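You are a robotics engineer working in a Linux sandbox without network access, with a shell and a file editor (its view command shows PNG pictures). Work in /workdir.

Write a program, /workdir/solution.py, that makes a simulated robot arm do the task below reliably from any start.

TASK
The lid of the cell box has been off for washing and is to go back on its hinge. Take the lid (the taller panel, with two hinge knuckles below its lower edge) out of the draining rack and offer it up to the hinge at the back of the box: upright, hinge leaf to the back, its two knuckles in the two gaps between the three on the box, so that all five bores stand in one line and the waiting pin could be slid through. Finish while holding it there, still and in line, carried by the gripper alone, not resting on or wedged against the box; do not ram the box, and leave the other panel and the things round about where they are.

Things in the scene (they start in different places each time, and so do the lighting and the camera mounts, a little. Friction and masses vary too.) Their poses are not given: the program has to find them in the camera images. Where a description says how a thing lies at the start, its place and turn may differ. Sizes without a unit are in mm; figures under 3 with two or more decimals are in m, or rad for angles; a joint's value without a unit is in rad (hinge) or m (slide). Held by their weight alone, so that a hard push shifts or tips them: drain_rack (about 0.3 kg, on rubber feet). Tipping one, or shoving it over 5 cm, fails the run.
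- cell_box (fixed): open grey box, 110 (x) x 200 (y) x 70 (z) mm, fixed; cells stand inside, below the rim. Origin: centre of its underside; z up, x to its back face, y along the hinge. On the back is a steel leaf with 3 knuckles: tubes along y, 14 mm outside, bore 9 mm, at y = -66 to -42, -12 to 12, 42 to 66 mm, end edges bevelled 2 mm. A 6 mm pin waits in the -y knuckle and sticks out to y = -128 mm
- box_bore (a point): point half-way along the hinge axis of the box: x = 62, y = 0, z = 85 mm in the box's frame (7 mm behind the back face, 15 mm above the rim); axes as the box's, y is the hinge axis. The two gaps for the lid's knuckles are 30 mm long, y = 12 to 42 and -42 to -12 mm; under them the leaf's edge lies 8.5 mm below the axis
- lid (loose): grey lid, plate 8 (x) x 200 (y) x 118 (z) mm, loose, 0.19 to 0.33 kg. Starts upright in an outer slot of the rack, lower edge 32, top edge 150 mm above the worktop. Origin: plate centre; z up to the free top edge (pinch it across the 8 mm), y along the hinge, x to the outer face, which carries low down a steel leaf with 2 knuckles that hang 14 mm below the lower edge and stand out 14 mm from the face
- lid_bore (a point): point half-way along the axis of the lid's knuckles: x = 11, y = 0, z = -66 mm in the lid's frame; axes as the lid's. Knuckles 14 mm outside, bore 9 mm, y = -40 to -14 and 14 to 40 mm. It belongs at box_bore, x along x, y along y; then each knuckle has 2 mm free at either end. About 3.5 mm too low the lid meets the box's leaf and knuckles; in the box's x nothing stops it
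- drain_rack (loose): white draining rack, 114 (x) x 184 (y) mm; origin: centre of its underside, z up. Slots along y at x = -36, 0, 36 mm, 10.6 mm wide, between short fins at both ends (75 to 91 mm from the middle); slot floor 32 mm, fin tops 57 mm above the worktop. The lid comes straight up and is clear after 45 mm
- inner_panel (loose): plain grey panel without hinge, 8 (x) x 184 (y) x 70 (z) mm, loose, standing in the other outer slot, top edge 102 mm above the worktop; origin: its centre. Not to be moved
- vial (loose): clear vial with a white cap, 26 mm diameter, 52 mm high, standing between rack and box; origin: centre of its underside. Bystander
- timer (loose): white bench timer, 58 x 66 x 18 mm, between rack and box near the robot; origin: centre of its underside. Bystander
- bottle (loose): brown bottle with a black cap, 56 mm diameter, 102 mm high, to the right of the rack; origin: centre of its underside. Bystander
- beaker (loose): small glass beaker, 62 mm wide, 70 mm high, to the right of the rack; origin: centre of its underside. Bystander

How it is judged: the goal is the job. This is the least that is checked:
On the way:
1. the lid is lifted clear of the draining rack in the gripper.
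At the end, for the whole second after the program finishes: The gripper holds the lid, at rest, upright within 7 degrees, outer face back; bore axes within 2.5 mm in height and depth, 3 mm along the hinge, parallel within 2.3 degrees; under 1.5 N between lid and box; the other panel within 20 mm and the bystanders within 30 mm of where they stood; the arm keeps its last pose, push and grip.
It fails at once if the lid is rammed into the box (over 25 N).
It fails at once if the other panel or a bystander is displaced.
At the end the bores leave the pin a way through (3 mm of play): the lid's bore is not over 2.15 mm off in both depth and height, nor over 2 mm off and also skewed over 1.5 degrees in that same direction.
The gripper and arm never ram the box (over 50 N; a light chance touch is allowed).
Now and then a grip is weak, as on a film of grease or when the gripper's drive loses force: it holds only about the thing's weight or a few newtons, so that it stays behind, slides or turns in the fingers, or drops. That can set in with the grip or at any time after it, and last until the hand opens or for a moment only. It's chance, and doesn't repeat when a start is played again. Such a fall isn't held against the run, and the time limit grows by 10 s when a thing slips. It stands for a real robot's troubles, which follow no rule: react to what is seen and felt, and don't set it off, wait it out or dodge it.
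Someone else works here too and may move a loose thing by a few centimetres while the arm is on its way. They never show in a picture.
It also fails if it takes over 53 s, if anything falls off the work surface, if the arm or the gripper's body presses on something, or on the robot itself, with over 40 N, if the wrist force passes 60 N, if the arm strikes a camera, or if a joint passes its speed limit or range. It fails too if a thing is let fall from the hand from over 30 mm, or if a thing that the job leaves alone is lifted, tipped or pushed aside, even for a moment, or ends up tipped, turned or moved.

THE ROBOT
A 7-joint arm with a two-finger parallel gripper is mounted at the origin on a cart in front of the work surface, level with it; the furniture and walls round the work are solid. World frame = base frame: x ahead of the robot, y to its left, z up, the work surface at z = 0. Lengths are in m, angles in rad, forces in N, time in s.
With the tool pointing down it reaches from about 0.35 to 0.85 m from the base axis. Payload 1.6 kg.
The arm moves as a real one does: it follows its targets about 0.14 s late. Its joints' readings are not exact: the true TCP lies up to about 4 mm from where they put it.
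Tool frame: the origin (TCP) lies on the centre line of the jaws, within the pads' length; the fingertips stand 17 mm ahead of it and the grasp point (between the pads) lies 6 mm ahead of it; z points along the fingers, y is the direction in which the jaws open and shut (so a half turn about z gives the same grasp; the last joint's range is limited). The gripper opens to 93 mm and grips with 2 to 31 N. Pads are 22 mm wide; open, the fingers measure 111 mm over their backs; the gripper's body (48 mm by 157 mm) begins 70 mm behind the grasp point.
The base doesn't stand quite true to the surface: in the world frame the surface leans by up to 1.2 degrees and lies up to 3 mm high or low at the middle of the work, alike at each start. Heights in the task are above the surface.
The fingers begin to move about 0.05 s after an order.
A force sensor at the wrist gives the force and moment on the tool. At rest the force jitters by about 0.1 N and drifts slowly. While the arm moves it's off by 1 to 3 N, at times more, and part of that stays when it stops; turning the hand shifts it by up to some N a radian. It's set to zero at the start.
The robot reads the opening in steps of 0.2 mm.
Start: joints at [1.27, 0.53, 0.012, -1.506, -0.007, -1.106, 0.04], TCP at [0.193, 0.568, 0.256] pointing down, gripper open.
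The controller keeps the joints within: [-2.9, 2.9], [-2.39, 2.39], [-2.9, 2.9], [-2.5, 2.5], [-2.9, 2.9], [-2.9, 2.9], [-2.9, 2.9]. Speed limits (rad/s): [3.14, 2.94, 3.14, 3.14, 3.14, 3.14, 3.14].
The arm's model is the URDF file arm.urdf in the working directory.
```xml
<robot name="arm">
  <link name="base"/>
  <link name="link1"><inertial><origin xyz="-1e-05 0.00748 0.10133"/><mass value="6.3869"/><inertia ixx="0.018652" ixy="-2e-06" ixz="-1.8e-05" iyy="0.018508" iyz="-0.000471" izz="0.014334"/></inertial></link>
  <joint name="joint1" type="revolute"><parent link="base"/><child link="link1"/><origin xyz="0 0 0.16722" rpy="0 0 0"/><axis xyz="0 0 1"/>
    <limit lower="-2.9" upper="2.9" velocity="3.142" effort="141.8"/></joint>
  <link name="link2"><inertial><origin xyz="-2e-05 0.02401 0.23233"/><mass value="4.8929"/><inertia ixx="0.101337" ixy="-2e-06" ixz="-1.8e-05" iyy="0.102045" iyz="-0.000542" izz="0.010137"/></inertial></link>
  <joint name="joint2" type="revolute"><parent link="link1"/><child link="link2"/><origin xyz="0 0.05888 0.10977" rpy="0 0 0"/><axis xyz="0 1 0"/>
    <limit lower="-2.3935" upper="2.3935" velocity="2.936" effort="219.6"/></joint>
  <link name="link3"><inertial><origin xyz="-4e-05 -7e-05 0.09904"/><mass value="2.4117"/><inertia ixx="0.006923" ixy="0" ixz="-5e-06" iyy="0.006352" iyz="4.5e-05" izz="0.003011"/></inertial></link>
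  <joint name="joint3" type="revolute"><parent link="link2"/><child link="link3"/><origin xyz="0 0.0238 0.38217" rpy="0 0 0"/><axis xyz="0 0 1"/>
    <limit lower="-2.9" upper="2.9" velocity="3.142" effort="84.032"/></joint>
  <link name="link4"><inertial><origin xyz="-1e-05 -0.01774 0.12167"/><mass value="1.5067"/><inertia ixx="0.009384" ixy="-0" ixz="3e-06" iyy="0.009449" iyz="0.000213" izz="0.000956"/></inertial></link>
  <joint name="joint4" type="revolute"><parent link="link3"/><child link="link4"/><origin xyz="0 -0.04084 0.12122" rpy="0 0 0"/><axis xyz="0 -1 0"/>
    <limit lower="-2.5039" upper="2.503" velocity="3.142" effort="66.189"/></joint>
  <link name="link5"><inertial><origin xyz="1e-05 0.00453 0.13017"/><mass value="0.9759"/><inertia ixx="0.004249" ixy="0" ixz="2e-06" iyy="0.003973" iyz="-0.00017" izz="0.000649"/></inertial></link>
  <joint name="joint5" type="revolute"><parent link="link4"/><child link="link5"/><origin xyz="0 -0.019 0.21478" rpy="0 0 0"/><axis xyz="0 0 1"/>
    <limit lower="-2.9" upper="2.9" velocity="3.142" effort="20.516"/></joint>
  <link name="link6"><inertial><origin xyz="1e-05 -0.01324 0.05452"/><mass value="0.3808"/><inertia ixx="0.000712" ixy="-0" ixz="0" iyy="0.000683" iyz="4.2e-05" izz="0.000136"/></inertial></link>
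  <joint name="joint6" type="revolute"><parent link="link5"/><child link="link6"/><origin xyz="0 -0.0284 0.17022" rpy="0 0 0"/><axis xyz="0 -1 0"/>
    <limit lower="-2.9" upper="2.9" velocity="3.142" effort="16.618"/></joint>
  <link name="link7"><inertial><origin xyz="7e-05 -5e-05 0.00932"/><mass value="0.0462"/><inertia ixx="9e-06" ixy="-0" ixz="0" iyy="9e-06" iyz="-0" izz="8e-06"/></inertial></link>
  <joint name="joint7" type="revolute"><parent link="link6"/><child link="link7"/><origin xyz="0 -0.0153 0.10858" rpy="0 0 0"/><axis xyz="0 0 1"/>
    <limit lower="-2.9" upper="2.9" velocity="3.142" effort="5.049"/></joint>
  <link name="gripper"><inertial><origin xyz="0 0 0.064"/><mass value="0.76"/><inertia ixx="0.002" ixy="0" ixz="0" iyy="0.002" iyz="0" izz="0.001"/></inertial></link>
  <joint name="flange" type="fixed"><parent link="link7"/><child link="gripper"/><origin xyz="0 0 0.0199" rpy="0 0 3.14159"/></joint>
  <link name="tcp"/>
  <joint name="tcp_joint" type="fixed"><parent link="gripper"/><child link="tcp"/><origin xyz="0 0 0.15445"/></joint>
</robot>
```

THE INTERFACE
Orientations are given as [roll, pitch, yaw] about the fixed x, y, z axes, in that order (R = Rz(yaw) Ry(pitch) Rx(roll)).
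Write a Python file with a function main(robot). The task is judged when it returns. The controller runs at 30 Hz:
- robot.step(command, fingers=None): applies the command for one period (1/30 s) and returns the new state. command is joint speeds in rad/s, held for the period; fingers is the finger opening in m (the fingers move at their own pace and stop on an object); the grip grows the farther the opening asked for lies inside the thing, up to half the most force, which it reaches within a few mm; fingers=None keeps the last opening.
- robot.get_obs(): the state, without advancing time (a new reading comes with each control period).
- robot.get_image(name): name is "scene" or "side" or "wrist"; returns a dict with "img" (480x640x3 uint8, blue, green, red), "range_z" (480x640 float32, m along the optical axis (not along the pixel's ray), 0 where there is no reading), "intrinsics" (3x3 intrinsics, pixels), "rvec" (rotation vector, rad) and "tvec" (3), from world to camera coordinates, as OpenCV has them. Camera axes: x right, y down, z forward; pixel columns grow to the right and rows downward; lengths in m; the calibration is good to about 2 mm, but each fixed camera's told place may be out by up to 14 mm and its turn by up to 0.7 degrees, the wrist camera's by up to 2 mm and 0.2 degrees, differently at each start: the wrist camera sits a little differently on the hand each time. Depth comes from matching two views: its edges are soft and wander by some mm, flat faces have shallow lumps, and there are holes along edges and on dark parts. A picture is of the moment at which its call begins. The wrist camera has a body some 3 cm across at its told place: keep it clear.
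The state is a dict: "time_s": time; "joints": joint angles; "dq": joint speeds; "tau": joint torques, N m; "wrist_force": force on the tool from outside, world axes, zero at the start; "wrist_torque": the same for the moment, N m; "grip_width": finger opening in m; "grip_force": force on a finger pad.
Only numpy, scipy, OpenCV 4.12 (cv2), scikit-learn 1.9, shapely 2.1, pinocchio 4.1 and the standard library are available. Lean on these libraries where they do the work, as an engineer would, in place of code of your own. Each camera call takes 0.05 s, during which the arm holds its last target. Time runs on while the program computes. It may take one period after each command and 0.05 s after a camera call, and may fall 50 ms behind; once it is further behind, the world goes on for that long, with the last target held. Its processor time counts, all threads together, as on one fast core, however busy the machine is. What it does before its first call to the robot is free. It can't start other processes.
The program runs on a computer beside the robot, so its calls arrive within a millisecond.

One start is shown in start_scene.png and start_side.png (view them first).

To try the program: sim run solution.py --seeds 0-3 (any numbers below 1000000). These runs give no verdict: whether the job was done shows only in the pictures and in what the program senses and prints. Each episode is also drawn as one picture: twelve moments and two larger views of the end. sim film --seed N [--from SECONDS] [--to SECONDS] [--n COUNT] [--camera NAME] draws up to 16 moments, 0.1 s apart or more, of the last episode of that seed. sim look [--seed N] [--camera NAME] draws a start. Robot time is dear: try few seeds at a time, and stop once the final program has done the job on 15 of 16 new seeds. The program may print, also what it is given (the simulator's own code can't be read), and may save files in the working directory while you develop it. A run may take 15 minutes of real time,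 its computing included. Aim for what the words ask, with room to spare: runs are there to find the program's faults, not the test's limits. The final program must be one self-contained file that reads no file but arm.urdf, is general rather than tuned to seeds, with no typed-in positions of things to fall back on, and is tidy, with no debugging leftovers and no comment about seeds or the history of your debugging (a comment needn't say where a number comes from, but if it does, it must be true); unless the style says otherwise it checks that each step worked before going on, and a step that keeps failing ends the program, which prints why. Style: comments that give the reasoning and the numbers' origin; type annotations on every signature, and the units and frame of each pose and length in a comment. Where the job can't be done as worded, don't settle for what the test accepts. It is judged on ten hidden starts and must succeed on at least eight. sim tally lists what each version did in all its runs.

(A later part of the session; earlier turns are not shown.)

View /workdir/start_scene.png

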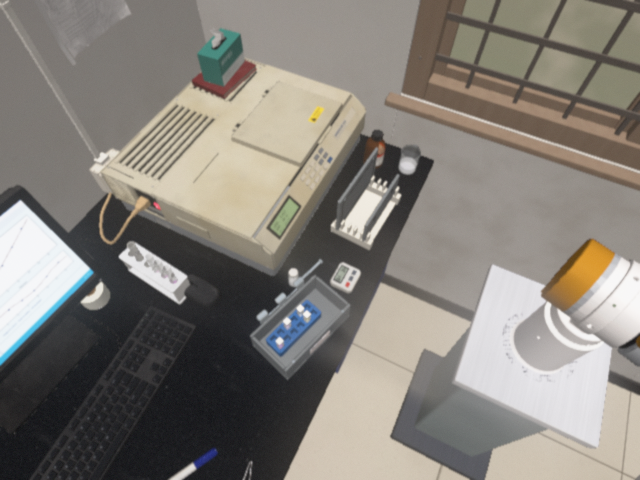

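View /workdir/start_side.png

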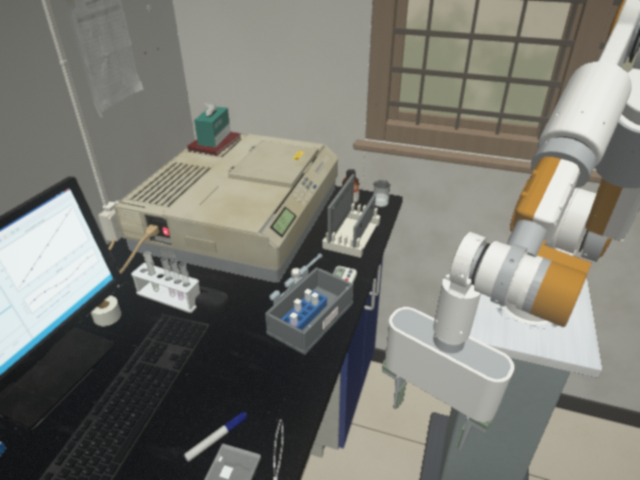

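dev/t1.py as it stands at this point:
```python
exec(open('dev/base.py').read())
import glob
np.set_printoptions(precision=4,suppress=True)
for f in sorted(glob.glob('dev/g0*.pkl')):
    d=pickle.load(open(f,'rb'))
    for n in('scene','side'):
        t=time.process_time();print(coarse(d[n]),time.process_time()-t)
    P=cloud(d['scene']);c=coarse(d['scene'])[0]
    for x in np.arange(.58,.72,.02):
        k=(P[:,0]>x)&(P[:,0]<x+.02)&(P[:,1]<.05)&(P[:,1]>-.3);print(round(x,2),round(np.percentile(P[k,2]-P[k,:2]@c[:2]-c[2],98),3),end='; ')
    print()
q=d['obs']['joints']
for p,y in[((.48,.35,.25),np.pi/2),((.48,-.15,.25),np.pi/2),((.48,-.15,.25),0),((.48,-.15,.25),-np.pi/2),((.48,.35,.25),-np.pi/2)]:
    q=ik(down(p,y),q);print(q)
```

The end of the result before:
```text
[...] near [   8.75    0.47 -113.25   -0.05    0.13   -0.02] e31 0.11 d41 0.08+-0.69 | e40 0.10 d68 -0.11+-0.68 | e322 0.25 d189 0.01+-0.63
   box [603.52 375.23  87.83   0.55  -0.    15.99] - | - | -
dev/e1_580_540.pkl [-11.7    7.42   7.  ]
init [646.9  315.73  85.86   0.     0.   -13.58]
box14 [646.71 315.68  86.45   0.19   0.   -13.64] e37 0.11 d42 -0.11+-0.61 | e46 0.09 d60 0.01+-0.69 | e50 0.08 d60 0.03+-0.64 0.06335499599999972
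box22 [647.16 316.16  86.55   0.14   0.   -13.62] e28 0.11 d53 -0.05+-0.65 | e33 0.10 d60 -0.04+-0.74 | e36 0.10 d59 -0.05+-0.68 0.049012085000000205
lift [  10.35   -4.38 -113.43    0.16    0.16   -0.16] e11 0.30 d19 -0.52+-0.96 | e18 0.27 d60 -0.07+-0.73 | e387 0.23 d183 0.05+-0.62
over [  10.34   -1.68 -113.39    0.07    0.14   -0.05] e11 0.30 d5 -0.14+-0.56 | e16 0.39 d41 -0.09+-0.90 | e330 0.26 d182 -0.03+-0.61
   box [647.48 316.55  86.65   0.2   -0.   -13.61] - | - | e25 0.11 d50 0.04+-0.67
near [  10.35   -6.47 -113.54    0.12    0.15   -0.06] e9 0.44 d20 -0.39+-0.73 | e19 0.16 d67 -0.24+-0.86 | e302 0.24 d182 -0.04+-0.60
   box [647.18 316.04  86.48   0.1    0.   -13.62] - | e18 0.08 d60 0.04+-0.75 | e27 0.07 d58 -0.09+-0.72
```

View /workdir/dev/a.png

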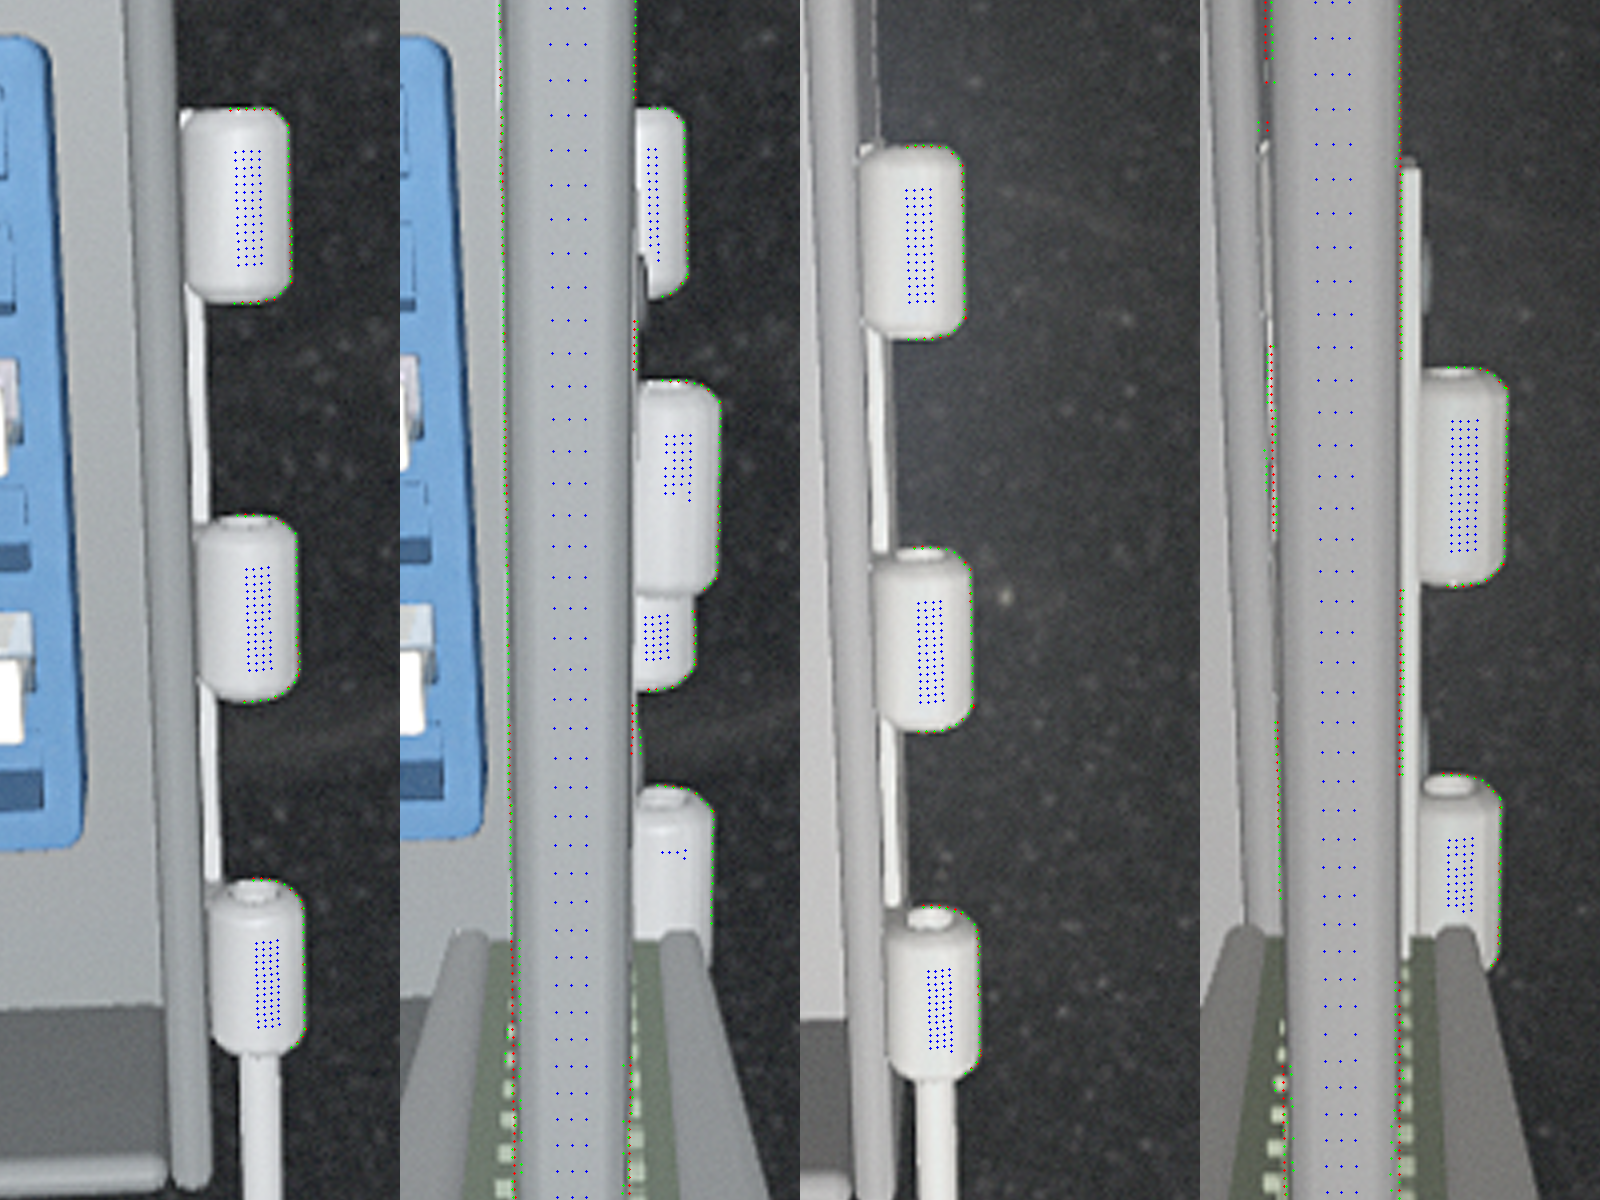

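```bash
cd /workdir; cat > solution.py <<'E'
"""Take the lid out of the draining rack and hold it in line with the hinge of the cell box.

The scene camera only says roughly where to look. Everything exact comes from the wrist camera:
with the lid pinched at its top edge, the camera looks down the lid's outer face and has the lid's
and the box's knuckles in one picture, so errors of camera mount and joint readings drop out of
their difference.

Units are m, rad, N and s throughout. A pose is a 4x4 matrix, in the world frame unless noted.
Frames:
  table  z along the normal of the work surface, z = 0 on it, x and y about as the world's
  hinge  the task's box_bore: origin mid-way along the box's bores, x back, y along them, z up
  lid    the task's lid_bore: the same for the lid, so the job is done when lid = hinge
  tool   origin at the TCP, z along the fingers, y across the jaws, wrist camera on the +x side
"""
from dataclasses import dataclass
from typing import Any, Callable

import cv2
import numpy as np
import pinocchio as pin
from scipy import ndimage
from scipy.spatial.transform import Rotation

Array = np.ndarray

# Sizes from the task text (m).
BOX_HALF = (0.055, 0.100)        # half the box's outline, x and y
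RIM_HEIGHT = 0.070               # above the table
HINGE_BACK = 0.062               # box centre to hinge axis, along the box's x
HINGE_HEIGHT = 0.085             # above the table
BOX_KNUCKLES = ((-0.066, -0.042), (-0.012, 0.012), (0.042, 0.066))  # spans of y, hinge frame
LID_KNUCKLES = ((-0.040, -0.014), (0.014, 0.040))                   # spans of y, lid frame
PIN_SPAN, PIN_RADIUS = (-0.128, -0.066), 0.003                      # hinge frame
KNUCKLE_RADIUS, BEVEL = 0.007, 0.002
PLATE_X, PLATE_BOTTOM, PLATE_TOP = -0.011, 0.007, 0.125  # mid-plane and edges, lid frame
PLATE_THICKNESS, PLATE_LENGTH = 0.008, 0.200
RACKED_TOP = 0.150               # the lid's top edge above the table while in the rack
TALLEST_LOOSE = 0.102            # other panel and bottle, above the table
SEAT_DEPTH = 0.0035              # this far below the hinge axis the lid rests on the box

# The robot.
PERIOD = 1 / 30                  # s
SETTLE = 0.3                     # s, twice the arm's lag of 0.14 s
JOINT_SPEED = 2.5                # rad/s, below the lowest limit of 2.94
FINGERTIP = 0.017                # m ahead of the TCP
FIRM_GRIP = 12.0                 # N; a sound grip reads 15.5 on a pad

# How the job is done (m, unless noted).
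# The pads reach 28 mm behind the TCP (seen in the wrist depth picture). Using nearly all of them
# leaves a slipping lid 43 mm to slide before it is lost.
GRIP_DEPTH = 0.026               # TCP below the lid's top edge
APPROACH_OPENING = 0.050         # 21 mm free beside the lid; the other panel is 72 mm away
LOOSE_OPENING = 0.018            # lets go of a seated lid but still keeps it from toppling
TRIAL_LIFT = 0.018               # less than the fins' 25 mm, so the slot still guides the lid
CARRY_MARGIN = 0.025             # between the lid's knuckles and whatever is under its way
HOVER = 0.032                    # lid bore above hinge on arrival
ENTRY = 0.015                    # the same with the knuckles (14 mm thick) about to interleave
ALIGNED = (0.0005, np.radians(0.4))   # m, rad: a quarter or less of what the task allows
SLIPPED = (0.001, np.radians(1.0))    # m, rad in the hand: several times the scatter of a look
FREE_FORCE, NEAR_FORCE = 10.0, 5.0    # N that stop a move; moving alone reads up to about 3
ATTEMPTS = 4
DEADLINE = 51.0                  # s, of the 53 allowed


class Failure(Exception):
    """A step cannot be done; the message says why."""


class LidLost(Failure):
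    """The lid is no longer between the fingers."""


# ---------------------------------------------------------------- geometry

def pose(position: Any = (0, 0, 0), rpy: Any = (0, 0, 0)) -> Array:
    """Pose from a position (m) and roll, pitch, yaw (rad), in the frame these are given in."""
    result = np.eye(4)
    result[:3, :3] = pin.rpy.rpyToMatrix(*map(float, rpy))
    result[:3, 3] = position
    return result


def coordinates(frame: Array) -> Array:
    """The inverse of pose(): x, y, z (m), roll, pitch, yaw (rad)."""
    return np.r_[frame[:3, 3], pin.rpy.matrixToRpy(frame[:3, :3])]


def inverse(frame: Array) -> Array:
    """The parent's pose seen from the frame."""
    return np.linalg.inv(frame)


def transform(frame: Array, points: Array) -> Array:
    """Points (n x 3, m) given in the frame, expressed in its parent."""
    return points @ frame[:3, :3].T + frame[:3, 3]


def raised(frame: Array, height: float) -> Array:
    """The frame moved by height (m) along its own z."""
    return frame @ pose((0, 0, height))


def within(a: Array, b: Array, tolerance: tuple[float, float]) -> bool:
    """Whether two poses agree to (m, rad) on every axis of a."""
    difference = np.abs(coordinates(inverse(a) @ b))
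    return bool(difference[:3].max() < tolerance[0] and difference[3:].max() < tolerance[1])


POINT_DOWN = pose(rpy=(np.pi, 0, 0))
# The tool in the lid frame: pointing down over the centre of mass, camera on the +y side.
GRIP = pose((PLATE_X, 0, PLATE_TOP - GRIP_DEPTH), (np.pi, 0, np.pi / 2))
# The middle of the top edge in the lid frame, and the lid frame turned round about it.
TOP_EDGE = pose((PLATE_X, 0, PLATE_TOP))
TURNED_ROUND = TOP_EDGE @ pose(rpy=(0, 0, np.pi)) @ inverse(TOP_EDGE)


# ---------------------------------------------------------------- pictures

class View:
    """One colour and depth picture, with the pose of the camera that took it."""

    def __init__(self, image: dict[str, Array]) -> None:
        self.focal = image["intrinsics"][0, 0]      # pixels; the pixels are square
        self.centre = image["intrinsics"][:2, 2]    # pixels
        world_in_camera = pose(image["tvec"])
        world_in_camera[:3, :3] = Rotation.from_rotvec(image["rvec"]).as_matrix()
        self.camera = inverse(world_in_camera)
        self.depth = image["range_z"]               # m along the optical axis
        # Depth edges wander, so "is something in front?" asks the nearest reading round a pixel.
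        self.nearest = cv2.erode(np.where(self.depth > 0, self.depth, np.float32(np.inf)),
                                 np.ones((5, 5), np.uint8))
        grey = cv2.cvtColor(image["img"], cv2.COLOR_BGR2GRAY).astype(np.float32)
        self.grey = cv2.GaussianBlur(grey, (0, 0), 0.7)

    def project(self, points: Array) -> tuple[Array, Array]:
        """Pixels (column, row) and depths (m) of world points."""
        local = transform(inverse(self.camera), points)
        return local[:, :2] / local[:, 2:] * self.focal + self.centre, local[:, 2]

    def rays(self, pixels: Array) -> Array:
        """World directions through pixels, scaled to 1 m of depth."""
        local = np.c_[(pixels - self.centre) / self.focal, np.ones(len(pixels))]
        return local @ self.camera[:3, :3].T

    def cloud(self, frame: Array, stride: int = 2) -> Array:
        """The depth readings of every stride-th row and column as points (m) in the frame."""
        depth = self.depth[::stride, ::stride]
        rows, columns = np.nonzero(depth)
        offsets = self.rays(np.c_[columns, rows] * stride) * depth[rows, columns, None]
        return transform(inverse(frame), offsets + self.camera[:3, 3])

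    def cover(self, bodies: list[Array]) -> Array:
        """Mask of the pixels on or within 2 of convex bodies, each given by world corners."""
        mask = np.zeros(self.depth.shape, np.uint8)
        for corners in bodies:
            pixels = np.round(self.project(corners)[0]).astype(np.int32)
            cv2.fillConvexPoly(mask, cv2.convexHull(pixels), 1)
        return cv2.dilate(mask, np.ones((5, 5), np.uint8))


def sample(image: Array, pixels: Array, order: int = 0) -> Array:
    """Values of the image at pixels (column, row), 0 outside it; order 1 interpolates."""
    return ndimage.map_coordinates(image, [pixels[..., 1], pixels[..., 0]], order=order)


def find_table(view: View) -> Array:
    """The table frame, from the commonest height near z = 0 and a plane fitted ever tighter."""
    points = view.cloud(np.eye(4), stride=4)
    points = points[np.abs(points[:, 2]) < 0.04]    # camera errors and lean add up to less
    if len(points) < 500:
        raise Failure("the work surface is not in view")
    counts, bins = np.histogram(points[:, 2], 16)
    plane = np.array([0, 0, bins[counts.argmax():][:2].mean()])   # z = a x + b y + c
    design = np.c_[points[:, :2], np.ones(len(points))]
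    for tolerance in (0.012, 0.008, 0.005, 0.004, 0.003, 0.003):
        near = np.abs(design @ plane - points[:, 2]) < tolerance
        plane = np.linalg.lstsq(design[near], points[near, 2], rcond=None)[0]
    return pose((0, 0, plane[2]), (plane[1], -plane[0], 0))


# ---------------------------------------------------------------- finding things from above

@dataclass(frozen=True)
class Footprint:
    """What a thing looks like in a height map: a raised figure with low ground round it."""
    distance: Callable[[Array, Array], Array]   # m outside the thing at its own x, y (m)
    solid: bool                                 # raised all over, or only along the border
    heights: tuple[float, float]                # m above the table, of the figure
    ground: float                               # m above the table, which its surround is below
    surround: tuple[float, float]               # m outside the thing


def box_distance(x: Array, y: Array) -> Array:
    """Distance (m) outside the middle of the box's rim, from x, y (m) in the box's frame."""
    return np.maximum(np.abs(x) - BOX_HALF[0], np.abs(y) - BOX_HALF[1]) + 0.002


def hinge_distance(x: Array, y: Array) -> Array:
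    """Distance (m) outside the box's knuckles and pin, from x, y (m) in the hinge frame."""
    tubes = [(span, KNUCKLE_RADIUS) for span in BOX_KNUCKLES] + [(PIN_SPAN, PIN_RADIUS)]
    return np.min([np.maximum(np.abs(x) - radius, np.maximum(low - y, y - high))
                   for (low, high), radius in tubes], axis=0)


def edge_distance(x: Array, y: Array) -> Array:
    """Distance (m) outside the lid's top edge, from x, y (m) about its middle."""
    return np.maximum(np.abs(x) - PLATE_THICKNESS / 2, np.abs(y) - PLATE_LENGTH / 2)


# Height bands and the gap before each surround allow for soft depth edges.
BOX_PRINT = Footprint(box_distance, False, (RIM_HEIGHT - 0.02, RIM_HEIGHT + 0.015), 0.03,
                      (0.012, 0.028))
HINGE_PRINT = Footprint(hinge_distance, True, (HINGE_HEIGHT - 0.005, HINGE_HEIGHT + 0.015),
                        HINGE_HEIGHT - 0.005, (0.002, 0.012))
EDGE_PRINT = Footprint(edge_distance, True, (RACKED_TOP - 0.02, RACKED_TOP + 0.015),
                       TALLEST_LOOSE + 0.013, (0.008, 0.024))


def match(points: Array, footprint: Footprint, cell: float, yaws: Array) -> Array | None:
    """Pose on the table (table frame) where points (m, table frame) best show the footprint.

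    cell (m) is the map's grid; yaws (rad) are the turns to try. The score is the share of the
    figure that is raised less the share of the surround that is; None if that is under 0.6.
    """
    points = points[points[:, 2] > min(footprint.ground, footprint.heights[0])]
    if len(points) == 0:
        return None
    corner = points[:, :2].min(axis=0) - 0.02
    index = ((points[:, :2] - corner) / cell + 0.5).astype(int)
    heights = np.zeros(index.max(axis=0) + 10)
    np.maximum.at(heights, tuple(index.T), points[:, 2])
    high = (heights > footprint.ground).astype(np.float32)
    in_band = (heights > footprint.heights[0]) & (heights < footprint.heights[1])
    in_band = cv2.morphologyEx(in_band.astype(np.float32), cv2.MORPH_CLOSE, np.ones((3, 3)))
    half = round(0.145 / cell)                      # holds any footprint with its surround
    x, y = np.mgrid[-half:half + 1, -half:half + 1] * cell
    best_score, best = 0.6, None
    for yaw in yaws:
        cos, sin = np.cos(yaw), np.sin(yaw)
        distance = footprint.distance(cos * x + sin * y, cos * y - sin * x)
        figure = distance < 0 if footprint.solid else np.abs(distance) < 0.003
        surround = (distance > footprint.surround[0]) & (distance < footprint.surround[1])
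        score = (cv2.filter2D(in_band, -1, figure / figure.sum(), borderType=cv2.BORDER_CONSTANT)
                 - cv2.filter2D(high, -1, surround / surround.sum(), borderType=cv2.BORDER_CONSTANT))
        if score.max() > best_score:
            place = corner + cell * np.array(np.unravel_index(score.argmax(), score.shape))
            best_score, best = score.max(), pose((*place, 0), (0, 0, yaw))
    return best


def match_near(view: View, table: Array, guess: Array, footprint: Footprint,
               turn: float) -> Array | None:
    """Pose on the table of the footprint, looked for round a guess and within turn (rad) of it."""
    start = coordinates(inverse(table) @ guess)
    points = view.cloud(table)
    # 0.1 m of half length, and as much again for camera error and for being moved.
    points = points[np.linalg.norm(points[:, :2] - start[:2], axis=1) < 0.2]
    found = match(points, footprint, 0.002, start[5] + np.arange(-turn, turn, np.radians(1.5)))
    return None if found is None else table @ found


def find_top_edge(view: View, guess: Array, half_width: float,
                  half_height: float) -> tuple[Array, Array] | None:
    """Lid pose that puts its top edge on the one in the depth picture.

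    Looks within half_width and half_height (m) of the guessed edge. The place along the edge stays
    as guessed; the y (m, lid frame) of both ends of the visible stretch are returned as well.
    """
    edge = guess @ TOP_EDGE
    points = view.cloud(edge)
    points = points[(np.abs(points) < (half_width, 0.14, half_height)).all(axis=1)]
    if len(points) < 200:
        return None
    dy, dz, y, z = cv2.fitLine(points[:, 1:].astype(np.float32), cv2.DIST_L1, 0, 1e-5, 1e-4).ravel()
    rise = np.array([dz / dy, z - y * dz / dy])
    for _ in range(2):
        # Depth noise is 0.6 mm; what lies 2 mm off the line is a side face or a soft edge.
        top = points[np.abs(np.polyval(rise, points[:, 1]) - points[:, 2]) < 0.002]
        if len(top) < 200:
            return None
        rise = np.polyfit(top[:, 1], top[:, 2], 1)
    swerve = np.polyfit(top[:, 1], top[:, 0], 1)
    shift = pose((swerve[1], 0, rise[1]), (np.arctan(rise[0]), 0, -np.arctan(swerve[0])))
    ends = np.percentile(transform(inverse(shift), top)[:, 1], (0.2, 99.8))
    return edge @ shift @ inverse(TOP_EDGE), ends


def knuckle_profile(view: View, lid: Array, y: Array) -> Array:
    """Along the lid's bore at y (m): 1 where a knuckle is seen, -1 where none is, 0 if hidden."""
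    # 2 mm outward of the crest, clear of the stretch that the top edge may hide.
    pixels, depth = view.project(transform(lid, np.c_[np.full(len(y), 0.002), y,
                                                      np.full(len(y), KNUCKLE_RADIUS)]))
    behind = sample(view.depth, pixels) - depth
    return (np.abs(behind) < 0.005).astype(float) - (behind > 0.008)


def slide_to_knuckles(view: View, lid: Array) -> Array:
    """The lid pose slid along its y, by up to 25 mm, to where the knuckles are in depth."""
    y = np.arange(-0.08, 0.08, 0.001)
    profile = knuckle_profile(view, lid, y)
    shifts = np.arange(-0.025, 0.0255, 0.001)       # under half the knuckles' pitch of 54 mm
    scores = [sum(profile[(y > low + shift) & (y < high + shift)].sum()
                  for low, high in LID_KNUCKLES) for shift in shifts]
    return lid @ pose((0, shifts[np.isclose(scores, max(scores))].mean(), 0))


# ---------------------------------------------------------------- exact fit of a model

@dataclass(frozen=True, eq=False)
class Part:
    """A convex piece of the lid or of the hinge; points are in m in that frame."""
    corners: Array
    crest: Array        # points on its top, where depth is compared
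    is_knuckle: bool


def tube(span: tuple[float, float], radius: float, bevel: float) -> Array:
    """Corners (m) of a bevelled tube on the y axis."""
    angle = np.linspace(0, 2 * np.pi, 24, endpoint=False)
    rings = ((span[0], radius - bevel), (span[0] + bevel, radius),
             (span[1] - bevel, radius), (span[1], radius - bevel))
    return np.vstack([np.c_[r * np.cos(angle), np.full(len(angle), y), r * np.sin(angle)]
                      for y, r in rings])


def knuckle(span: tuple[float, float]) -> Part:
    """A knuckle over a span of y (m). Its crest keeps 5 mm from the ends, where depth is soft."""
    x, y = (grid.ravel() for grid in np.meshgrid(
        np.linspace(0, 0.003, 4), np.arange(span[0] + 0.005, span[1] - 0.0045, 0.001)))
    return Part(tube(span, KNUCKLE_RADIUS, BEVEL),
                np.c_[x, y, np.sqrt(KNUCKLE_RADIUS ** 2 - x ** 2)], True)


def plate() -> Part:
    """The lid's plate, with the middle of its top edge as the crest."""
    corners = [(PLATE_X + side * PLATE_THICKNESS / 2, end * PLATE_LENGTH / 2, z)
               for side in (-1, 1) for end in (-1, 1) for z in (PLATE_BOTTOM, PLATE_TOP)]
    x, y = (grid.ravel() for grid in np.meshgrid(
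        PLATE_X + np.linspace(-0.001, 0.001, 3), np.arange(-0.094, 0.095, 0.002)))
    return Part(np.array(corners), np.c_[x, y, np.full(len(x), PLATE_TOP)], False)


HINGE_PARTS = [knuckle(span) for span in BOX_KNUCKLES]
LID_PARTS = [knuckle(span) for span in LID_KNUCKLES] + [plate()]
PIN_CORNERS = tube(PIN_SPAN, PIN_RADIUS, 0)

# Scatter of single readings in recorded wrist pictures (m).
OUTLINE_NOISE, DEPTH_NOISE = 0.0002, 0.0006
# How far a guess may be out: x, y, z (m), then about x, y, z (rad). Round knuckles say nothing of
# the hinge's turn about its own axis, so that stays as the table gives it.
LID_DOUBT = np.array([0.005, 0.005, 0.005, 0.05, 0.05, 0.05])
HINGE_DOUBT = np.array([0.005, 0.005, 0.005, 0.05, 1e-5, 0.05])
KNOWN_HINGE_DOUBT = np.array([0.0005, 0.0002, 0.0005, 0.0005, 1e-5, 0.0005])


def outline(view: View, frame: Array, part: Part) -> tuple[Array, Array]:
    """World points (m) every 2 pixels along the part's silhouette, and its direction in pixels."""
    pixels, depth = view.project(transform(frame, part.corners))
    start = cv2.convexHull(pixels.astype(np.float32), returnPoints=False).ravel()
    end = np.roll(start, -1)
    sides = pixels[end] - pixels[start]
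    lengths = np.linalg.norm(sides, axis=1)
    run = np.r_[0, np.cumsum(lengths)]
    stations = np.arange(0, run[-1], 2.0)
    side = np.searchsorted(run, stations, "right") - 1
    share = (stations - run[side]) / lengths[side]
    # Even steps in the picture are even steps in 1 / depth.
    a, b = ((1 - share) / depth[start[side]])[:, None], (share / depth[end[side]])[:, None]
    points = (a * part.corners[start[side]] + b * part.corners[end[side]]) / (a + b)
    # Only a knuckle's outer half stands free against the background.
    free = (points[:, 0] > -0.001) | (not part.is_knuckle)
    return transform(frame, points[free]), (sides / lengths[:, None])[side[free]]


def outline_readings(view: View, frame: Array, part: Part, covered: Array,
                     reach: int) -> tuple[Array, Array, Array]:
    """Match the part's visible silhouette with the strongest edges within reach pixels of it.

    Returns world points (m), unit normals, and how far (m) each point should move along its normal
    to lie on the edge, NaN where no edge is found.
    """
    points, along = outline(view, frame, part)
    pixels, depth = view.project(points)
    inside = ((pixels > reach + 2) & (pixels < np.array(view.depth.shape[::-1]) - reach - 3)).all(1)
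    visible = inside & (sample(covered, pixels) == 0) & (sample(view.nearest, pixels) > depth - 0.02)
    points, along, pixels = points[visible], along[visible], pixels[visible]
    across = along[:, ::-1] * (1, -1)
    steps = np.arange(-reach - 1, reach + 1.25, 0.5)
    profile = sample(view.grey, pixels[:, None] + steps[:, None] * across[:, None], order=1)
    slope = np.abs(profile[:, 2:] - profile[:, :-2])            # grey levels per pixel
    peak = slope[:, 1:-1].argmax(axis=1)
    before, top, after = (slope[np.arange(len(peak)), peak + i] for i in range(3))
    # The vertex of the parabola through the peak gives the fraction of a step.
    offset = steps[peak + 2] + 0.25 * (before - after) / np.minimum(before - 2 * top + after, -1e-6)
    found = (top > 6) & (top >= before) & (top >= after)
    hits = pixels + np.where(found, offset, 0)[:, None] * across
    normals = np.cross(view.rays(hits), view.rays(hits + along))
    normals /= np.linalg.norm(normals, axis=1, keepdims=True)
    gaps = ((view.camera[:3, 3] - points) * normals).sum(axis=1)
    return points, normals, np.where(found, gaps, np.nan)


def depth_readings(view: View, frame: Array, part: Part, covered: Array) -> tuple[Array, Array, Array]:
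    """As outline_readings, for the part's visible crest against the depth picture."""
    points = transform(frame, part.crest)
    pixels, depth = view.project(points)
    measured = sample(view.depth, pixels)
    visible = (measured > 0) & (sample(view.nearest, pixels) > depth - 0.02)
    if part.is_knuckle:
        visible &= sample(covered, pixels) == 0
    seen = view.camera[:3, 3] + view.rays(np.round(pixels)) * measured[:, None]
    gaps = np.where(np.abs(measured - depth) < 0.006, (seen - points) @ frame[:3, 2], np.nan)
    return points[visible], np.tile(frame[:3, 2], (visible.sum(), 1)), gaps[visible]


def fit(view: View, guess: Array, parts: list[Part], others: list[Array], doubt: Array,
        reaches: tuple[int, ...]) -> Array | None:
    """Pose of the parts: sideways from their sharp colour outline, in height from depth.

    others are the world corners of bodies that may cover them. Each round searches as many pixels
    as reaches says and makes a robust point-to-plane step. None if the knuckles do not fit.
    """
    frame = guess
    for reach in reaches:
        readings, knuckle_gaps = [], []
        for part in parts:
            covered = view.cover(others + [transform(frame, p.corners) for p in parts if p is not part])
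            edges = outline_readings(view, frame, part, covered, reach)
            crest = depth_readings(view, frame, part, covered)
            readings += [(*edges, np.full(len(edges[0]), OUTLINE_NOISE)),
                         (*crest, np.full(len(crest[0]), DEPTH_NOISE))]
            if part.is_knuckle:
                knuckle_gaps.append(edges[2])
        points, normals, gaps, noise = (np.concatenate(column) for column in zip(*readings))
        good = np.isfinite(gaps)
        points, normals = transform(inverse(frame), points[good]), normals[good] @ frame[:3, :3]
        design = np.c_[normals, np.cross(points, normals)] / noise[good, None]
        wanted = gaps[good] / noise[good]
        prior = np.diag(doubt ** -2.0)
        back_to_guess = coordinates(inverse(frame) @ guess)
        weights = np.ones(len(wanted))
        for _ in range(8):
            step = np.linalg.solve(design.T @ (design * weights[:, None]) + prior,
                                   design.T @ (wanted * weights) + prior @ back_to_guess)
            weights = 1 / (1 + ((design @ step - wanted) / 1.5) ** 2)     # Cauchy
        frame = frame @ pose(step[:3], step[3:])
    on_edge = np.abs(np.concatenate(knuckle_gaps)) < 2.5 * OUTLINE_NOISE
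    return frame if on_edge.sum() >= 10 and on_edge.mean() > 0.7 else None


# ---------------------------------------------------------------- the arm

class Arm:
    """Smooth, force-guarded tool moves, the gripper and the wrist camera."""

    def __init__(self, robot: Any) -> None:
        self.model = pin.buildModelFromUrdf("arm.urdf")
        self.data = self.model.createData()
        self.tcp = self.model.getFrameId("tcp")
        self.robot = robot
        self.state = robot.get_obs()
        self.target = np.array(self.state["joints"])    # rad; the sum of the speeds ordered
        self.camera_shift = 0.0                         # m along the tool's y, true less told
        self.holding = False

    def tool_at(self, joints: Array) -> Array:
        """Tool pose at the joint angles (rad)."""
        pin.framesForwardKinematics(self.model, self.data, joints)
        return self.data.oMf[self.tcp].homogeneous.copy()

    def tool(self) -> Array:
        """Tool pose by the latest joint readings."""
        return self.tool_at(self.state["joints"])

    def solve(self, tool: Array) -> Array:
        """Joint angles (rad) near the present target for a tool pose."""
        joints = self.target.copy()
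        for _ in range(20):
            now = self.tool_at(joints)
            error = np.r_[tool[:3, 3] - now[:3, 3], pin.log3(tool[:3, :3] @ now[:3, :3].T)]
            if np.abs(error).max() < 1e-5:
                if (np.abs(joints) < self.model.upperPositionLimit - 0.03).all():
                    return joints
                break
            jacobian = pin.computeFrameJacobian(self.model, self.data, joints, self.tcp,
                                                pin.LOCAL_WORLD_ALIGNED)
            jacobian[:, 2] = 0      # six joints suffice; leaving the third keeps the elbow up
            joints += jacobian.T @ np.linalg.solve(jacobian @ jacobian.T + 1e-6 * np.eye(6), error)
        raise Failure(f"the arm cannot reach {np.round(tool[:3, 3], 3)}")

    def step(self, joints: Array, fingers: float | None = None) -> None:
        """One control period towards the joint angles (rad); fingers is an opening (m)."""
        speeds = (joints - self.target) / PERIOD
        speeds /= max(1.0, np.abs(speeds).max() / JOINT_SPEED)
        self.state = self.robot.step(speeds, fingers)
        self.target = self.target + speeds * PERIOD
        if self.state["time_s"] > DEADLINE:
            raise Failure("time has run out")
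        if self.holding and self.state["grip_width"] < PLATE_THICKNESS / 2:
            self.holding = False
            raise LidLost("the lid dropped out of the fingers")

    def wait(self, seconds: float, fingers: float | None = None) -> Array:
        """Hold still. Returns the wrist force (N, world) averaged over the last 0.1 s."""
        forces = []
        for _ in range(round(seconds / PERIOD)):
            self.step(self.target, fingers)
            forces.append(self.state["wrist_force"])
        return np.mean(forces[-3:], axis=0)

    def move(self, *tools: Array, speed: float = 0.6, force: float = FREE_FORCE) -> bool:
        """Take the tool along straight lines through the poses, and let it settle.

        speed (m/s) is the peak. If the wrist force changes by force (N), the arm stops where it is
        and False is returned.
        """
        # Measured from pointing straight down, yaw runs through 0 and not through pi, which is the
        # way that the last joint's range allows.
        marks = np.array([coordinates(tool @ POINT_DOWN) for tool in (self.tool_at(self.target), *tools)])
        legs = np.diff(marks, axis=0)
        lengths, turns = np.linalg.norm(legs[:, :3], axis=1), np.linalg.norm(legs[:, 3:], axis=1)
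        # A minimum-jerk leg peaks at 1.875 d/t in speed and 5.77 d/t^2 in acceleration. The limits
        # of 1.2 m/s^2, 1.2 rad/s and 4 rad/s^2 add little to the load on the grip.
        times = np.max([1.875 * lengths / speed, np.sqrt(5.77 * lengths / 1.2), 1.875 * turns / 1.2,
                        np.sqrt(5.77 * turns / 4), np.full(len(legs), 0.3)], axis=0)
        # Legs overlap by a quarter of the shorter, in which a leg covers a tenth of its way at most.
        starts = np.r_[0, np.cumsum(times[:-1] - np.minimum(times[:-1], times[1:]) / 4)]
        unloaded = np.array(self.state["wrist_force"])
        excess = np.zeros(3)
        for t in np.arange(PERIOD, starts[-1] + times[-1] + SETTLE, PERIOD):
            u = np.clip((t - starts) / times, 0, 1)
            mark = marks[0] + (u ** 3 * (10 - 15 * u + 6 * u ** 2)) @ legs
            self.step(self.solve(pose(mark[:3], mark[3:]) @ POINT_DOWN))
            excess = (excess + self.state["wrist_force"] - unloaded) / 2    # blunts single spikes
            if np.linalg.norm(excess) > force:
                stopped_at = np.array(self.state["joints"])     # the target has run on ahead
                for _ in range(round(SETTLE / PERIOD)):
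                    self.step(stopped_at)
                return False
        return True

    def travel(self, *tools: Array) -> None:
        """A move through free space, where any push is a fault."""
        if not self.move(*tools):
            raise Failure("the arm met something on its way")

    def nudge(self, tool: Array, speed: float, force: float = NEAR_FORCE) -> bool:
        """A short move that keeps the offset, up to 1 mm, that friction leaves behind the target."""
        return self.move(tool @ inverse(self.tool()) @ self.tool_at(self.target),
                         speed=speed, force=force)

    def grip(self) -> bool:
        """Shut the fingers fully; True if they stop on something as thick as the lid."""
        for _ in range(round(1.5 / PERIOD)):
            self.step(self.target, 0.0)
            if self.state["grip_force"] > 1 and self.state["grip_width"] < PLATE_THICKNESS + 0.002:
                break
        self.wait(0.15)
        self.holding = abs(self.state["grip_width"] - PLATE_THICKNESS) < 0.002
        return self.holding

    def release(self, opening: float) -> None:
        """Open the fingers to the opening (m)."""
        self.holding = False
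        self.wait(0.4, opening)

    def look(self) -> View:
        """A wrist picture; self.tool() is then the pose it was taken from."""
        self.state = self.robot.get_obs()
        view = View(self.robot.get_image("wrist"))
        view.camera[:3, 3] += self.camera_shift * self.tool()[:3, 1]
        return view

    def centre_camera(self) -> None:
        """Correct the camera's place across the jaws: the open pads stand evenly about the TCP.

        It may be 2 mm out, more than the lid's 1.3 mm of play to either side in its slot.
        """
        points = self.look().cloud(self.tool())
        y = points[(np.abs(points[:, 0]) < 0.007) & (np.abs(points[:, 2] + 0.005) < 0.015), 1]
        pads = [y[np.abs(y - side * self.state["grip_width"] / 2) < 0.005] for side in (-1, 1)]
        if min(map(len, pads)) < 30:
            raise Failure("the wrist camera does not see the finger pads")
        self.camera_shift -= (np.median(pads[0]) + np.median(pads[1])) / 2


# ---------------------------------------------------------------- the job

class Job:
    """The steps of the task, and what has been learnt about the scene so far."""

    def __init__(self, robot: Any) -> None:
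        """Survey the bench with the scene camera, which may be out by some 25 mm."""
        self.arm = Arm(robot)
        view = View(robot.get_image("scene"))
        self.table = find_table(view)
        points = view.cloud(self.table, stride=1)
        reach = np.linalg.norm(points[:, :2], axis=1)
        # The bench ahead of the robot, as far as the tool reaches; the parked arm is not on it.
        points = points[(points[:, 0] > 0.33) & (reach < 0.9) & (points[:, 2] > 0.02) & (points[:, 2] < 0.3)]
        yaws = np.radians(np.arange(-90, 90, 4))
        box, edge = match(points, BOX_PRINT, 0.004, yaws), match(points, EDGE_PRINT, 0.004, yaws)
        if box is None or edge is None:
            raise Failure(f"the scene camera does not show the {'box' if box is None else 'lid'}")
        self.box = self.table @ box                     # to within a half turn
        self.hinge = self.box @ pose((HINGE_BACK, 0, HINGE_HEIGHT))
        self.racked = self.table @ raised(edge, RACKED_TOP) @ inverse(TOP_EDGE)     # lid pose
        self.in_hand = inverse(GRIP)                    # the lid in the tool frame
        beside_lid = edge_distance(*transform(inverse(edge), points)[:, :2].T) > 0.015
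        self.obstacles = points[beside_lid & (points[:, 2] > TALLEST_LOOSE)]        # table frame

    def find_hinge(self) -> None:
        """Measure the hinge from where the hand will hold the lid, so arm errors are the same."""
        self.arm.centre_camera()
        for turn in (0, 0, np.pi, np.pi):               # the back is first taken to be the far side
            guess = self.box @ pose(rpy=(0, 0, turn)) @ pose((HINGE_BACK, 0, HINGE_HEIGHT))
            self.arm.travel(raised(guess, HOVER) @ GRIP)
            view = self.arm.look()
            self.table = find_table(view)
            found = match_near(view, self.table, guess, HINGE_PRINT, np.radians(8))
            if found is None:
                continue
            guess = raised(found, HINGE_HEIGHT)
            hinge = fit(view, guess, HINGE_PARTS, [transform(guess, PIN_CORNERS)], HINGE_DOUBT,
                        (8, 6, 4, 3, 2))
            if hinge is not None:
                self.hinge = hinge
                return
        raise Failure("the hinge is not to be seen on the box")

    def find_racked_lid(self) -> bool:
        """Look at the whole lid from 125 mm above the grip; True once seen from straight over it."""
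        self.arm.travel(raised(self.racked, 0.125) @ GRIP)
        view = self.arm.look()
        found = match_near(view, self.table, self.racked @ TOP_EDGE, EDGE_PRINT, np.radians(20))
        if found is None:
            return False
        previous, self.racked = self.racked, raised(found, RACKED_TOP) @ inverse(TOP_EDGE)
        seen = find_top_edge(view, self.racked, 0.010, 0.012)
        if seen is None or abs(np.ptp(seen[1]) - PLATE_LENGTH) > 0.008:
            return False
        self.racked = seen[0] @ pose((0, seen[1].mean(), 0))
        # From further aside the plate hides whichever face is turned away.
        if abs((inverse(previous) @ self.racked)[0, 3]) > 0.004:
            return False
        y = np.concatenate([np.linspace(low + 0.003, high - 0.003, 20) for low, high in LID_KNUCKLES])
        ahead, behind = (np.mean(knuckle_profile(view, lid, y) > 0)
                         for lid in (self.racked, self.racked @ TURNED_ROUND))
        if behind > ahead + 0.4:
            self.racked = self.racked @ TURNED_ROUND
        return ahead > behind + 0.4

    def close_on_lid(self) -> bool:
        """Come down over the lid and grip it, unless it has been moved meanwhile."""
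        self.arm.wait(PERIOD, APPROACH_OPENING)
        # First to 12 mm between fingertips and top edge, then astride it.
        for height in (GRIP_DEPTH + FINGERTIP + 0.012, 0.0):
            if not self.arm.move(raised(self.racked, height) @ GRIP, speed=0.15, force=NEAR_FORCE + 1):
                return False
            seen = find_top_edge(self.arm.look(), self.racked, 0.010, 0.012)
            if seen is None or not within(self.racked @ TOP_EDGE, seen[0] @ TOP_EDGE, (0.003, np.radians(2))):
                return False
            self.racked = seen[0]
        return self.arm.grip()

    def held_edge(self, view: View) -> Array | None:
        """Lid pose by its top edge between the pads, however far it has slid or turned there."""
        guess = self.arm.tool() @ self.in_hand
        seen = find_top_edge(view, guess, 0.003, 0.06)      # 3 mm keeps the pads out
        return None if seen is None else seen[0]

    def lift_holds(self) -> bool:
        """Lift the lid a little and see that it has come along; if not, set it down again."""
        self.in_hand = inverse(self.arm.tool()) @ self.racked
        gripped_at = self.arm.tool()
        free = self.arm.nudge(raised(self.racked, TRIAL_LIFT) @ inverse(self.in_hand), 0.08, FREE_FORCE)
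        lid = self.held_edge(self.arm.look())
        if (free and lid is not None and self.arm.state["grip_force"] > FIRM_GRIP
                and not self.has_slipped(lid)):
            return True
        print("the grip does not hold the lid; gripping again")
        self.arm.nudge(gripped_at, 0.04)
        return False

    def has_slipped(self, lid: Array) -> bool:
        """Whether the lid's top edge has sunk or tipped in the hand since it was last seen."""
        shift = coordinates(inverse(self.arm.tool() @ self.in_hand @ TOP_EDGE) @ lid @ TOP_EDGE)
        return bool(abs(shift[2]) > SLIPPED[0] or abs(shift[3]) > SLIPPED[1])

    def pick(self) -> None:
        """End with the lid firmly in the hand, just off the floor of its slot."""
        for _ in range(ATTEMPTS):
            if not any(self.find_racked_lid() for _ in range(ATTEMPTS)):
                raise Failure("the lid is not to be seen standing in the rack")
            if self.close_on_lid() and self.lift_holds():
                return
            self.arm.release(APPROACH_OPENING)
            self.rise(self.racked, 0.125)
        raise Failure("the lid could not be gripped firmly")

    def rise(self, lid: Array, height: float) -> None:
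        """Take the empty hand straight up to height (m) above where it would grip a lid."""
        tool = self.arm.tool()
        tool[2, 3] = max(tool[2, 3], (lid @ GRIP)[2, 3] + height)
        self.arm.travel(tool)

    def carry(self) -> None:
        """Up, across above everything under the lid's way, and down to HOVER over the hinge."""
        start, end = (coordinates(inverse(self.table) @ lid) for lid in (self.racked, self.hinge))
        floor = TALLEST_LOOSE       # loose things may have been moved under the way
        for mark in np.linspace(start, end, 25):
            local = transform(inverse(pose((*mark[:2], 0), (0, 0, mark[5])) @ TOP_EDGE), self.obstacles)
            # 14 mm of knuckle and 25 mm of scene camera error beside the plate.
            under = edge_distance(local[:, 0], local[:, 1]) < 0.039
            floor = self.obstacles[under, 2].max(initial=floor)
        height = floor + CARRY_MARGIN + KNUCKLE_RADIUS
        lids = (raised(self.racked, height - start[2]), raised(self.hinge, height - end[2]),
                raised(self.hinge, HOVER))
        tools = [lid @ inverse(self.in_hand) for lid in lids]
        # Only a lid that has slid a long way can touch the hinge; offer_up then finds it there.
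        if not self.arm.move(*tools) and np.linalg.norm((self.arm.tool() - tools[-1])[:2, 3]) > 0.01:
            raise Failure("the lid met something on its way to the box")

    def sight(self) -> tuple[Array | None, bool]:
        """Measure lid and hinge in one picture: the lid's pose, and whether it has slipped."""
        view = self.arm.look()
        guess = self.held_edge(view)
        if guess is None:
            return None, False
        slipped = self.has_slipped(guess)
        # Once the knuckles are interleaved, depth cannot tell the lid's from the box's.
        if (inverse(self.hinge) @ guess)[2, 3] > 0.008:
            guess = slide_to_knuckles(view, guess)
        pin_corners = transform(self.hinge, PIN_CORNERS)
        lid = fit(view, guess, LID_PARTS, [transform(self.hinge, p.corners) for p in HINGE_PARTS],
                  LID_DOUBT, (6, 4, 3, 2))
        if lid is None:
            return None, slipped
        self.in_hand = inverse(self.arm.tool()) @ lid
        hinge = fit(view, self.hinge, HINGE_PARTS,
                    [transform(lid, p.corners) for p in LID_PARTS] + [pin_corners],
                    KNOWN_HINGE_DOUBT, (3, 2))
        if hinge is not None:       # from above, the lid may hide it all
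            self.hinge = hinge
        return lid, slipped

    def bring_lid(self, height: float, speed: float, force: float = NEAR_FORCE) -> bool:
        """Move the lid's bore to height (m) above the hinge axis; False if it touches on the way."""
        return self.arm.nudge(raised(self.hinge, height) @ inverse(self.in_hand), speed, force)

    def regrip(self) -> None:
        """Rest the lid on the hinge, let go of it, and take a fresh, full grip.

        The two leaves and the knuckles form a notch that carries the lid, while the barely opened
        fingers keep it upright.
        """
        print("the lid slips in the fingers; resting it on the hinge to grip it again")
        self.bring_lid(-SEAT_DEPTH, 0.025, 3.5)
        self.arm.release(LOOSE_OPENING)
        self.arm.nudge(raised(self.hinge, -SEAT_DEPTH) @ GRIP, 0.06)
        if not self.arm.grip():
            raise LidLost("the lid fell off the hinge")
        self.in_hand = inverse(GRIP)
        self.bring_lid(ENTRY, 0.05, FREE_FORCE)

    def offer_up(self) -> None:
        """Lower the lid between the box's knuckles, and correct until it stays in line."""
        unloaded = self.arm.wait(0.1)       # N, world: the lid's weight and the sensor's drift
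        weak, misses, steady = False, 0, 0
        while steady < 2:
            lid, slipped = self.sight()
            weak = weak or slipped or self.arm.state["grip_force"] < FIRM_GRIP
            misses = misses + 1 if lid is None else 0
            if misses >= ATTEMPTS:
                raise Failure("the lid's knuckles are not to be seen from the wrist")
            if lid is None:
                continue
            offset = coordinates(inverse(self.hinge) @ lid)
            # Half the knuckles' 2 mm of end play, and a skew that costs 1 mm at the outer ones.
            over_gaps = np.abs(offset[:2]).max() < 0.001 and np.abs(offset[3:]).max() < np.radians(1)
            was_steady, steady = steady, 0
            if offset[2] > ENTRY + 0.003 or (offset[2] > ENTRY / 2 and not over_gaps):
                self.bring_lid(ENTRY, 0.08)
            elif weak:
                self.regrip()
                weak = False
            elif not within(self.hinge, lid, ALIGNED):
                self.bring_lid(0.0, 0.04)
            elif np.linalg.norm(self.arm.wait(0.25) - unloaded) > 1.5:
                print("the lid may be touching the box; backing off to weigh it again")
                self.bring_lid(ENTRY, 0.04, FREE_FORCE)
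                unloaded = self.arm.wait(0.2)
            else:
                steady = was_steady + 1
        print(f"holding the lid in line; off by {np.round(offset[:3] * 1000, 2)} mm "
              f"and {np.round(np.degrees(offset[3:]), 2)} degrees in the hinge frame")

    def run(self) -> None:
        """The whole task. A lid that is lost is looked for in the rack, where it may have stayed."""
        self.find_hinge()
        for _ in range(ATTEMPTS):
            self.rise(self.racked, 0.1)
            try:
                self.pick()
                self.carry()
                self.offer_up()
                return
            except LidLost as loss:
                print(f"{loss}; looking for it in the rack")
                self.arm.release(APPROACH_OPENING)
        raise Failure("the lid keeps being lost")


def main(robot: Any) -> None:
    """Do the task, or say why it could not be done."""
    try:
        Job(robot).run()
    except Failure as failure:
        print(f"stopped: {failure}")
E
cat > dev/wrap.py <<'E'

# ---- development recorder
import pickle as _pk, time as _tm
_main=main
class _Rec:
    def __init__(s,r): s.r=r;s.ims=[];s.log=[];s.f=None
    def get_obs(s): return s.r.get_obs()
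    def step(s,c,f=None):
        if f is not None:s.f=f
        o=s.r.step(c,_HOOK(s,s.f));s.log.append((o,c,s.f));return o
    def get_image(s,n):
        o=s.r.get_obs();im=s.r.get_image(n);s.ims.append(dict(im,obs=o,cam=n));return im
def _HOOK(s,f):return f
np.set_printoptions(precision=2,suppress=True,linewidth=200)
def _c(T):
    c=coordinates(T);return np.r_[c[:3]*1000,np.degrees(c[3:])]
_J=[]
def _trace(name):
    f=getattr(Job,name)
    def g(self,*a,**k):
        r=f(self,*a,**k);st=self.arm.state;_J[:]=[self]
        x=''
        if name=='sight':x=f"off {None if r[0] is None else _c(inverse(self.hinge)@r[0])} slip {r[1]} hand {_c(GRIP@self.in_hand)} hinge {_c(self.hinge)}"
        elif name in('find_racked_lid','close_on_lid'):x=f"{r} {_c(self.racked)}"
        elif name=='find_hinge':x=f"{_c(self.hinge)} shift {self.arm.camera_shift*1000:.2f}"
        else:x=r
        print(f"{st['time_s']:.2f} {name} {x} F{st['wrist_force']} g{st['grip_force']:.1f}");return r
    setattr(Job,name,g)
for _n in('find_hinge','find_racked_lid','close_on_lid','lift_holds','carry','sight','regrip'):_trace(_n)
def main(robot):
    r=_Rec(robot)
    try:
        _main(r);_AFTER(r)
    finally:
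        tag=int(abs(r.ims[0]['tvec'][0])*1e5);print('tag',tag)
        _pk.dump((r.ims,r.log),open(f"dev/run_{tag}.pkl","wb"))
def _AFTER(r):pass
E
cat > dev/go.sh <<'E'
#!/bin/bash
# usage: go.sh seeds [extra]
cd /workdir; cat solution.py dev/wrap.py $2 > dev/traced.py; sim run dev/traced.py --seeds $1
E
chmod +x dev/go.sh
cat > dev/t3.py <<'E'
import sys,glob,pickle,time;sys.path.insert(0,'.')
from solution import *
np.set_printoptions(precision=3,suppress=True)
class R:
    def __init__(s,d):s.d=d
    def get_obs(s):return s.d['obs']
    def get_image(s,n):return s.d[n]
for f in sorted(glob.glob('dev/g0*.pkl')):
    t=time.process_time();j=Job(R(pickle.load(open(f,'rb'))));j.arm.centre_camera();print(coordinates(j.box),coordinates(j.racked),j.arm.camera_shift,time.process_time()-t)
E
python3 dev/t3.py
```

```text
[ 0.582  0.345 -0.01   0.009  0.021 -0.244] [ 0.549  0.027  0.011  0.012  0.02  -0.105] 8.310898596787519e-05 0.9434096389999999
[ 0.462  0.347  0.001 -0.002  0.016  0.035] [ 0.529 -0.192  0.026 -0.006  0.015 -0.244] 0.0003522645491355163 0.7870091260000001
[ 0.554  0.359 -0.006  0.015  0.014  0.314] [ 0.489 -0.14   0.016  0.011  0.016  0.105] 0.0017703591590159141 0.8601457940000001
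[ 0.51   0.368  0.009  0.004  0.029 -0.314] [ 0.541 -0.091  0.028  0.015  0.025  0.105] -0.00015242134468285845 0.878780162
```

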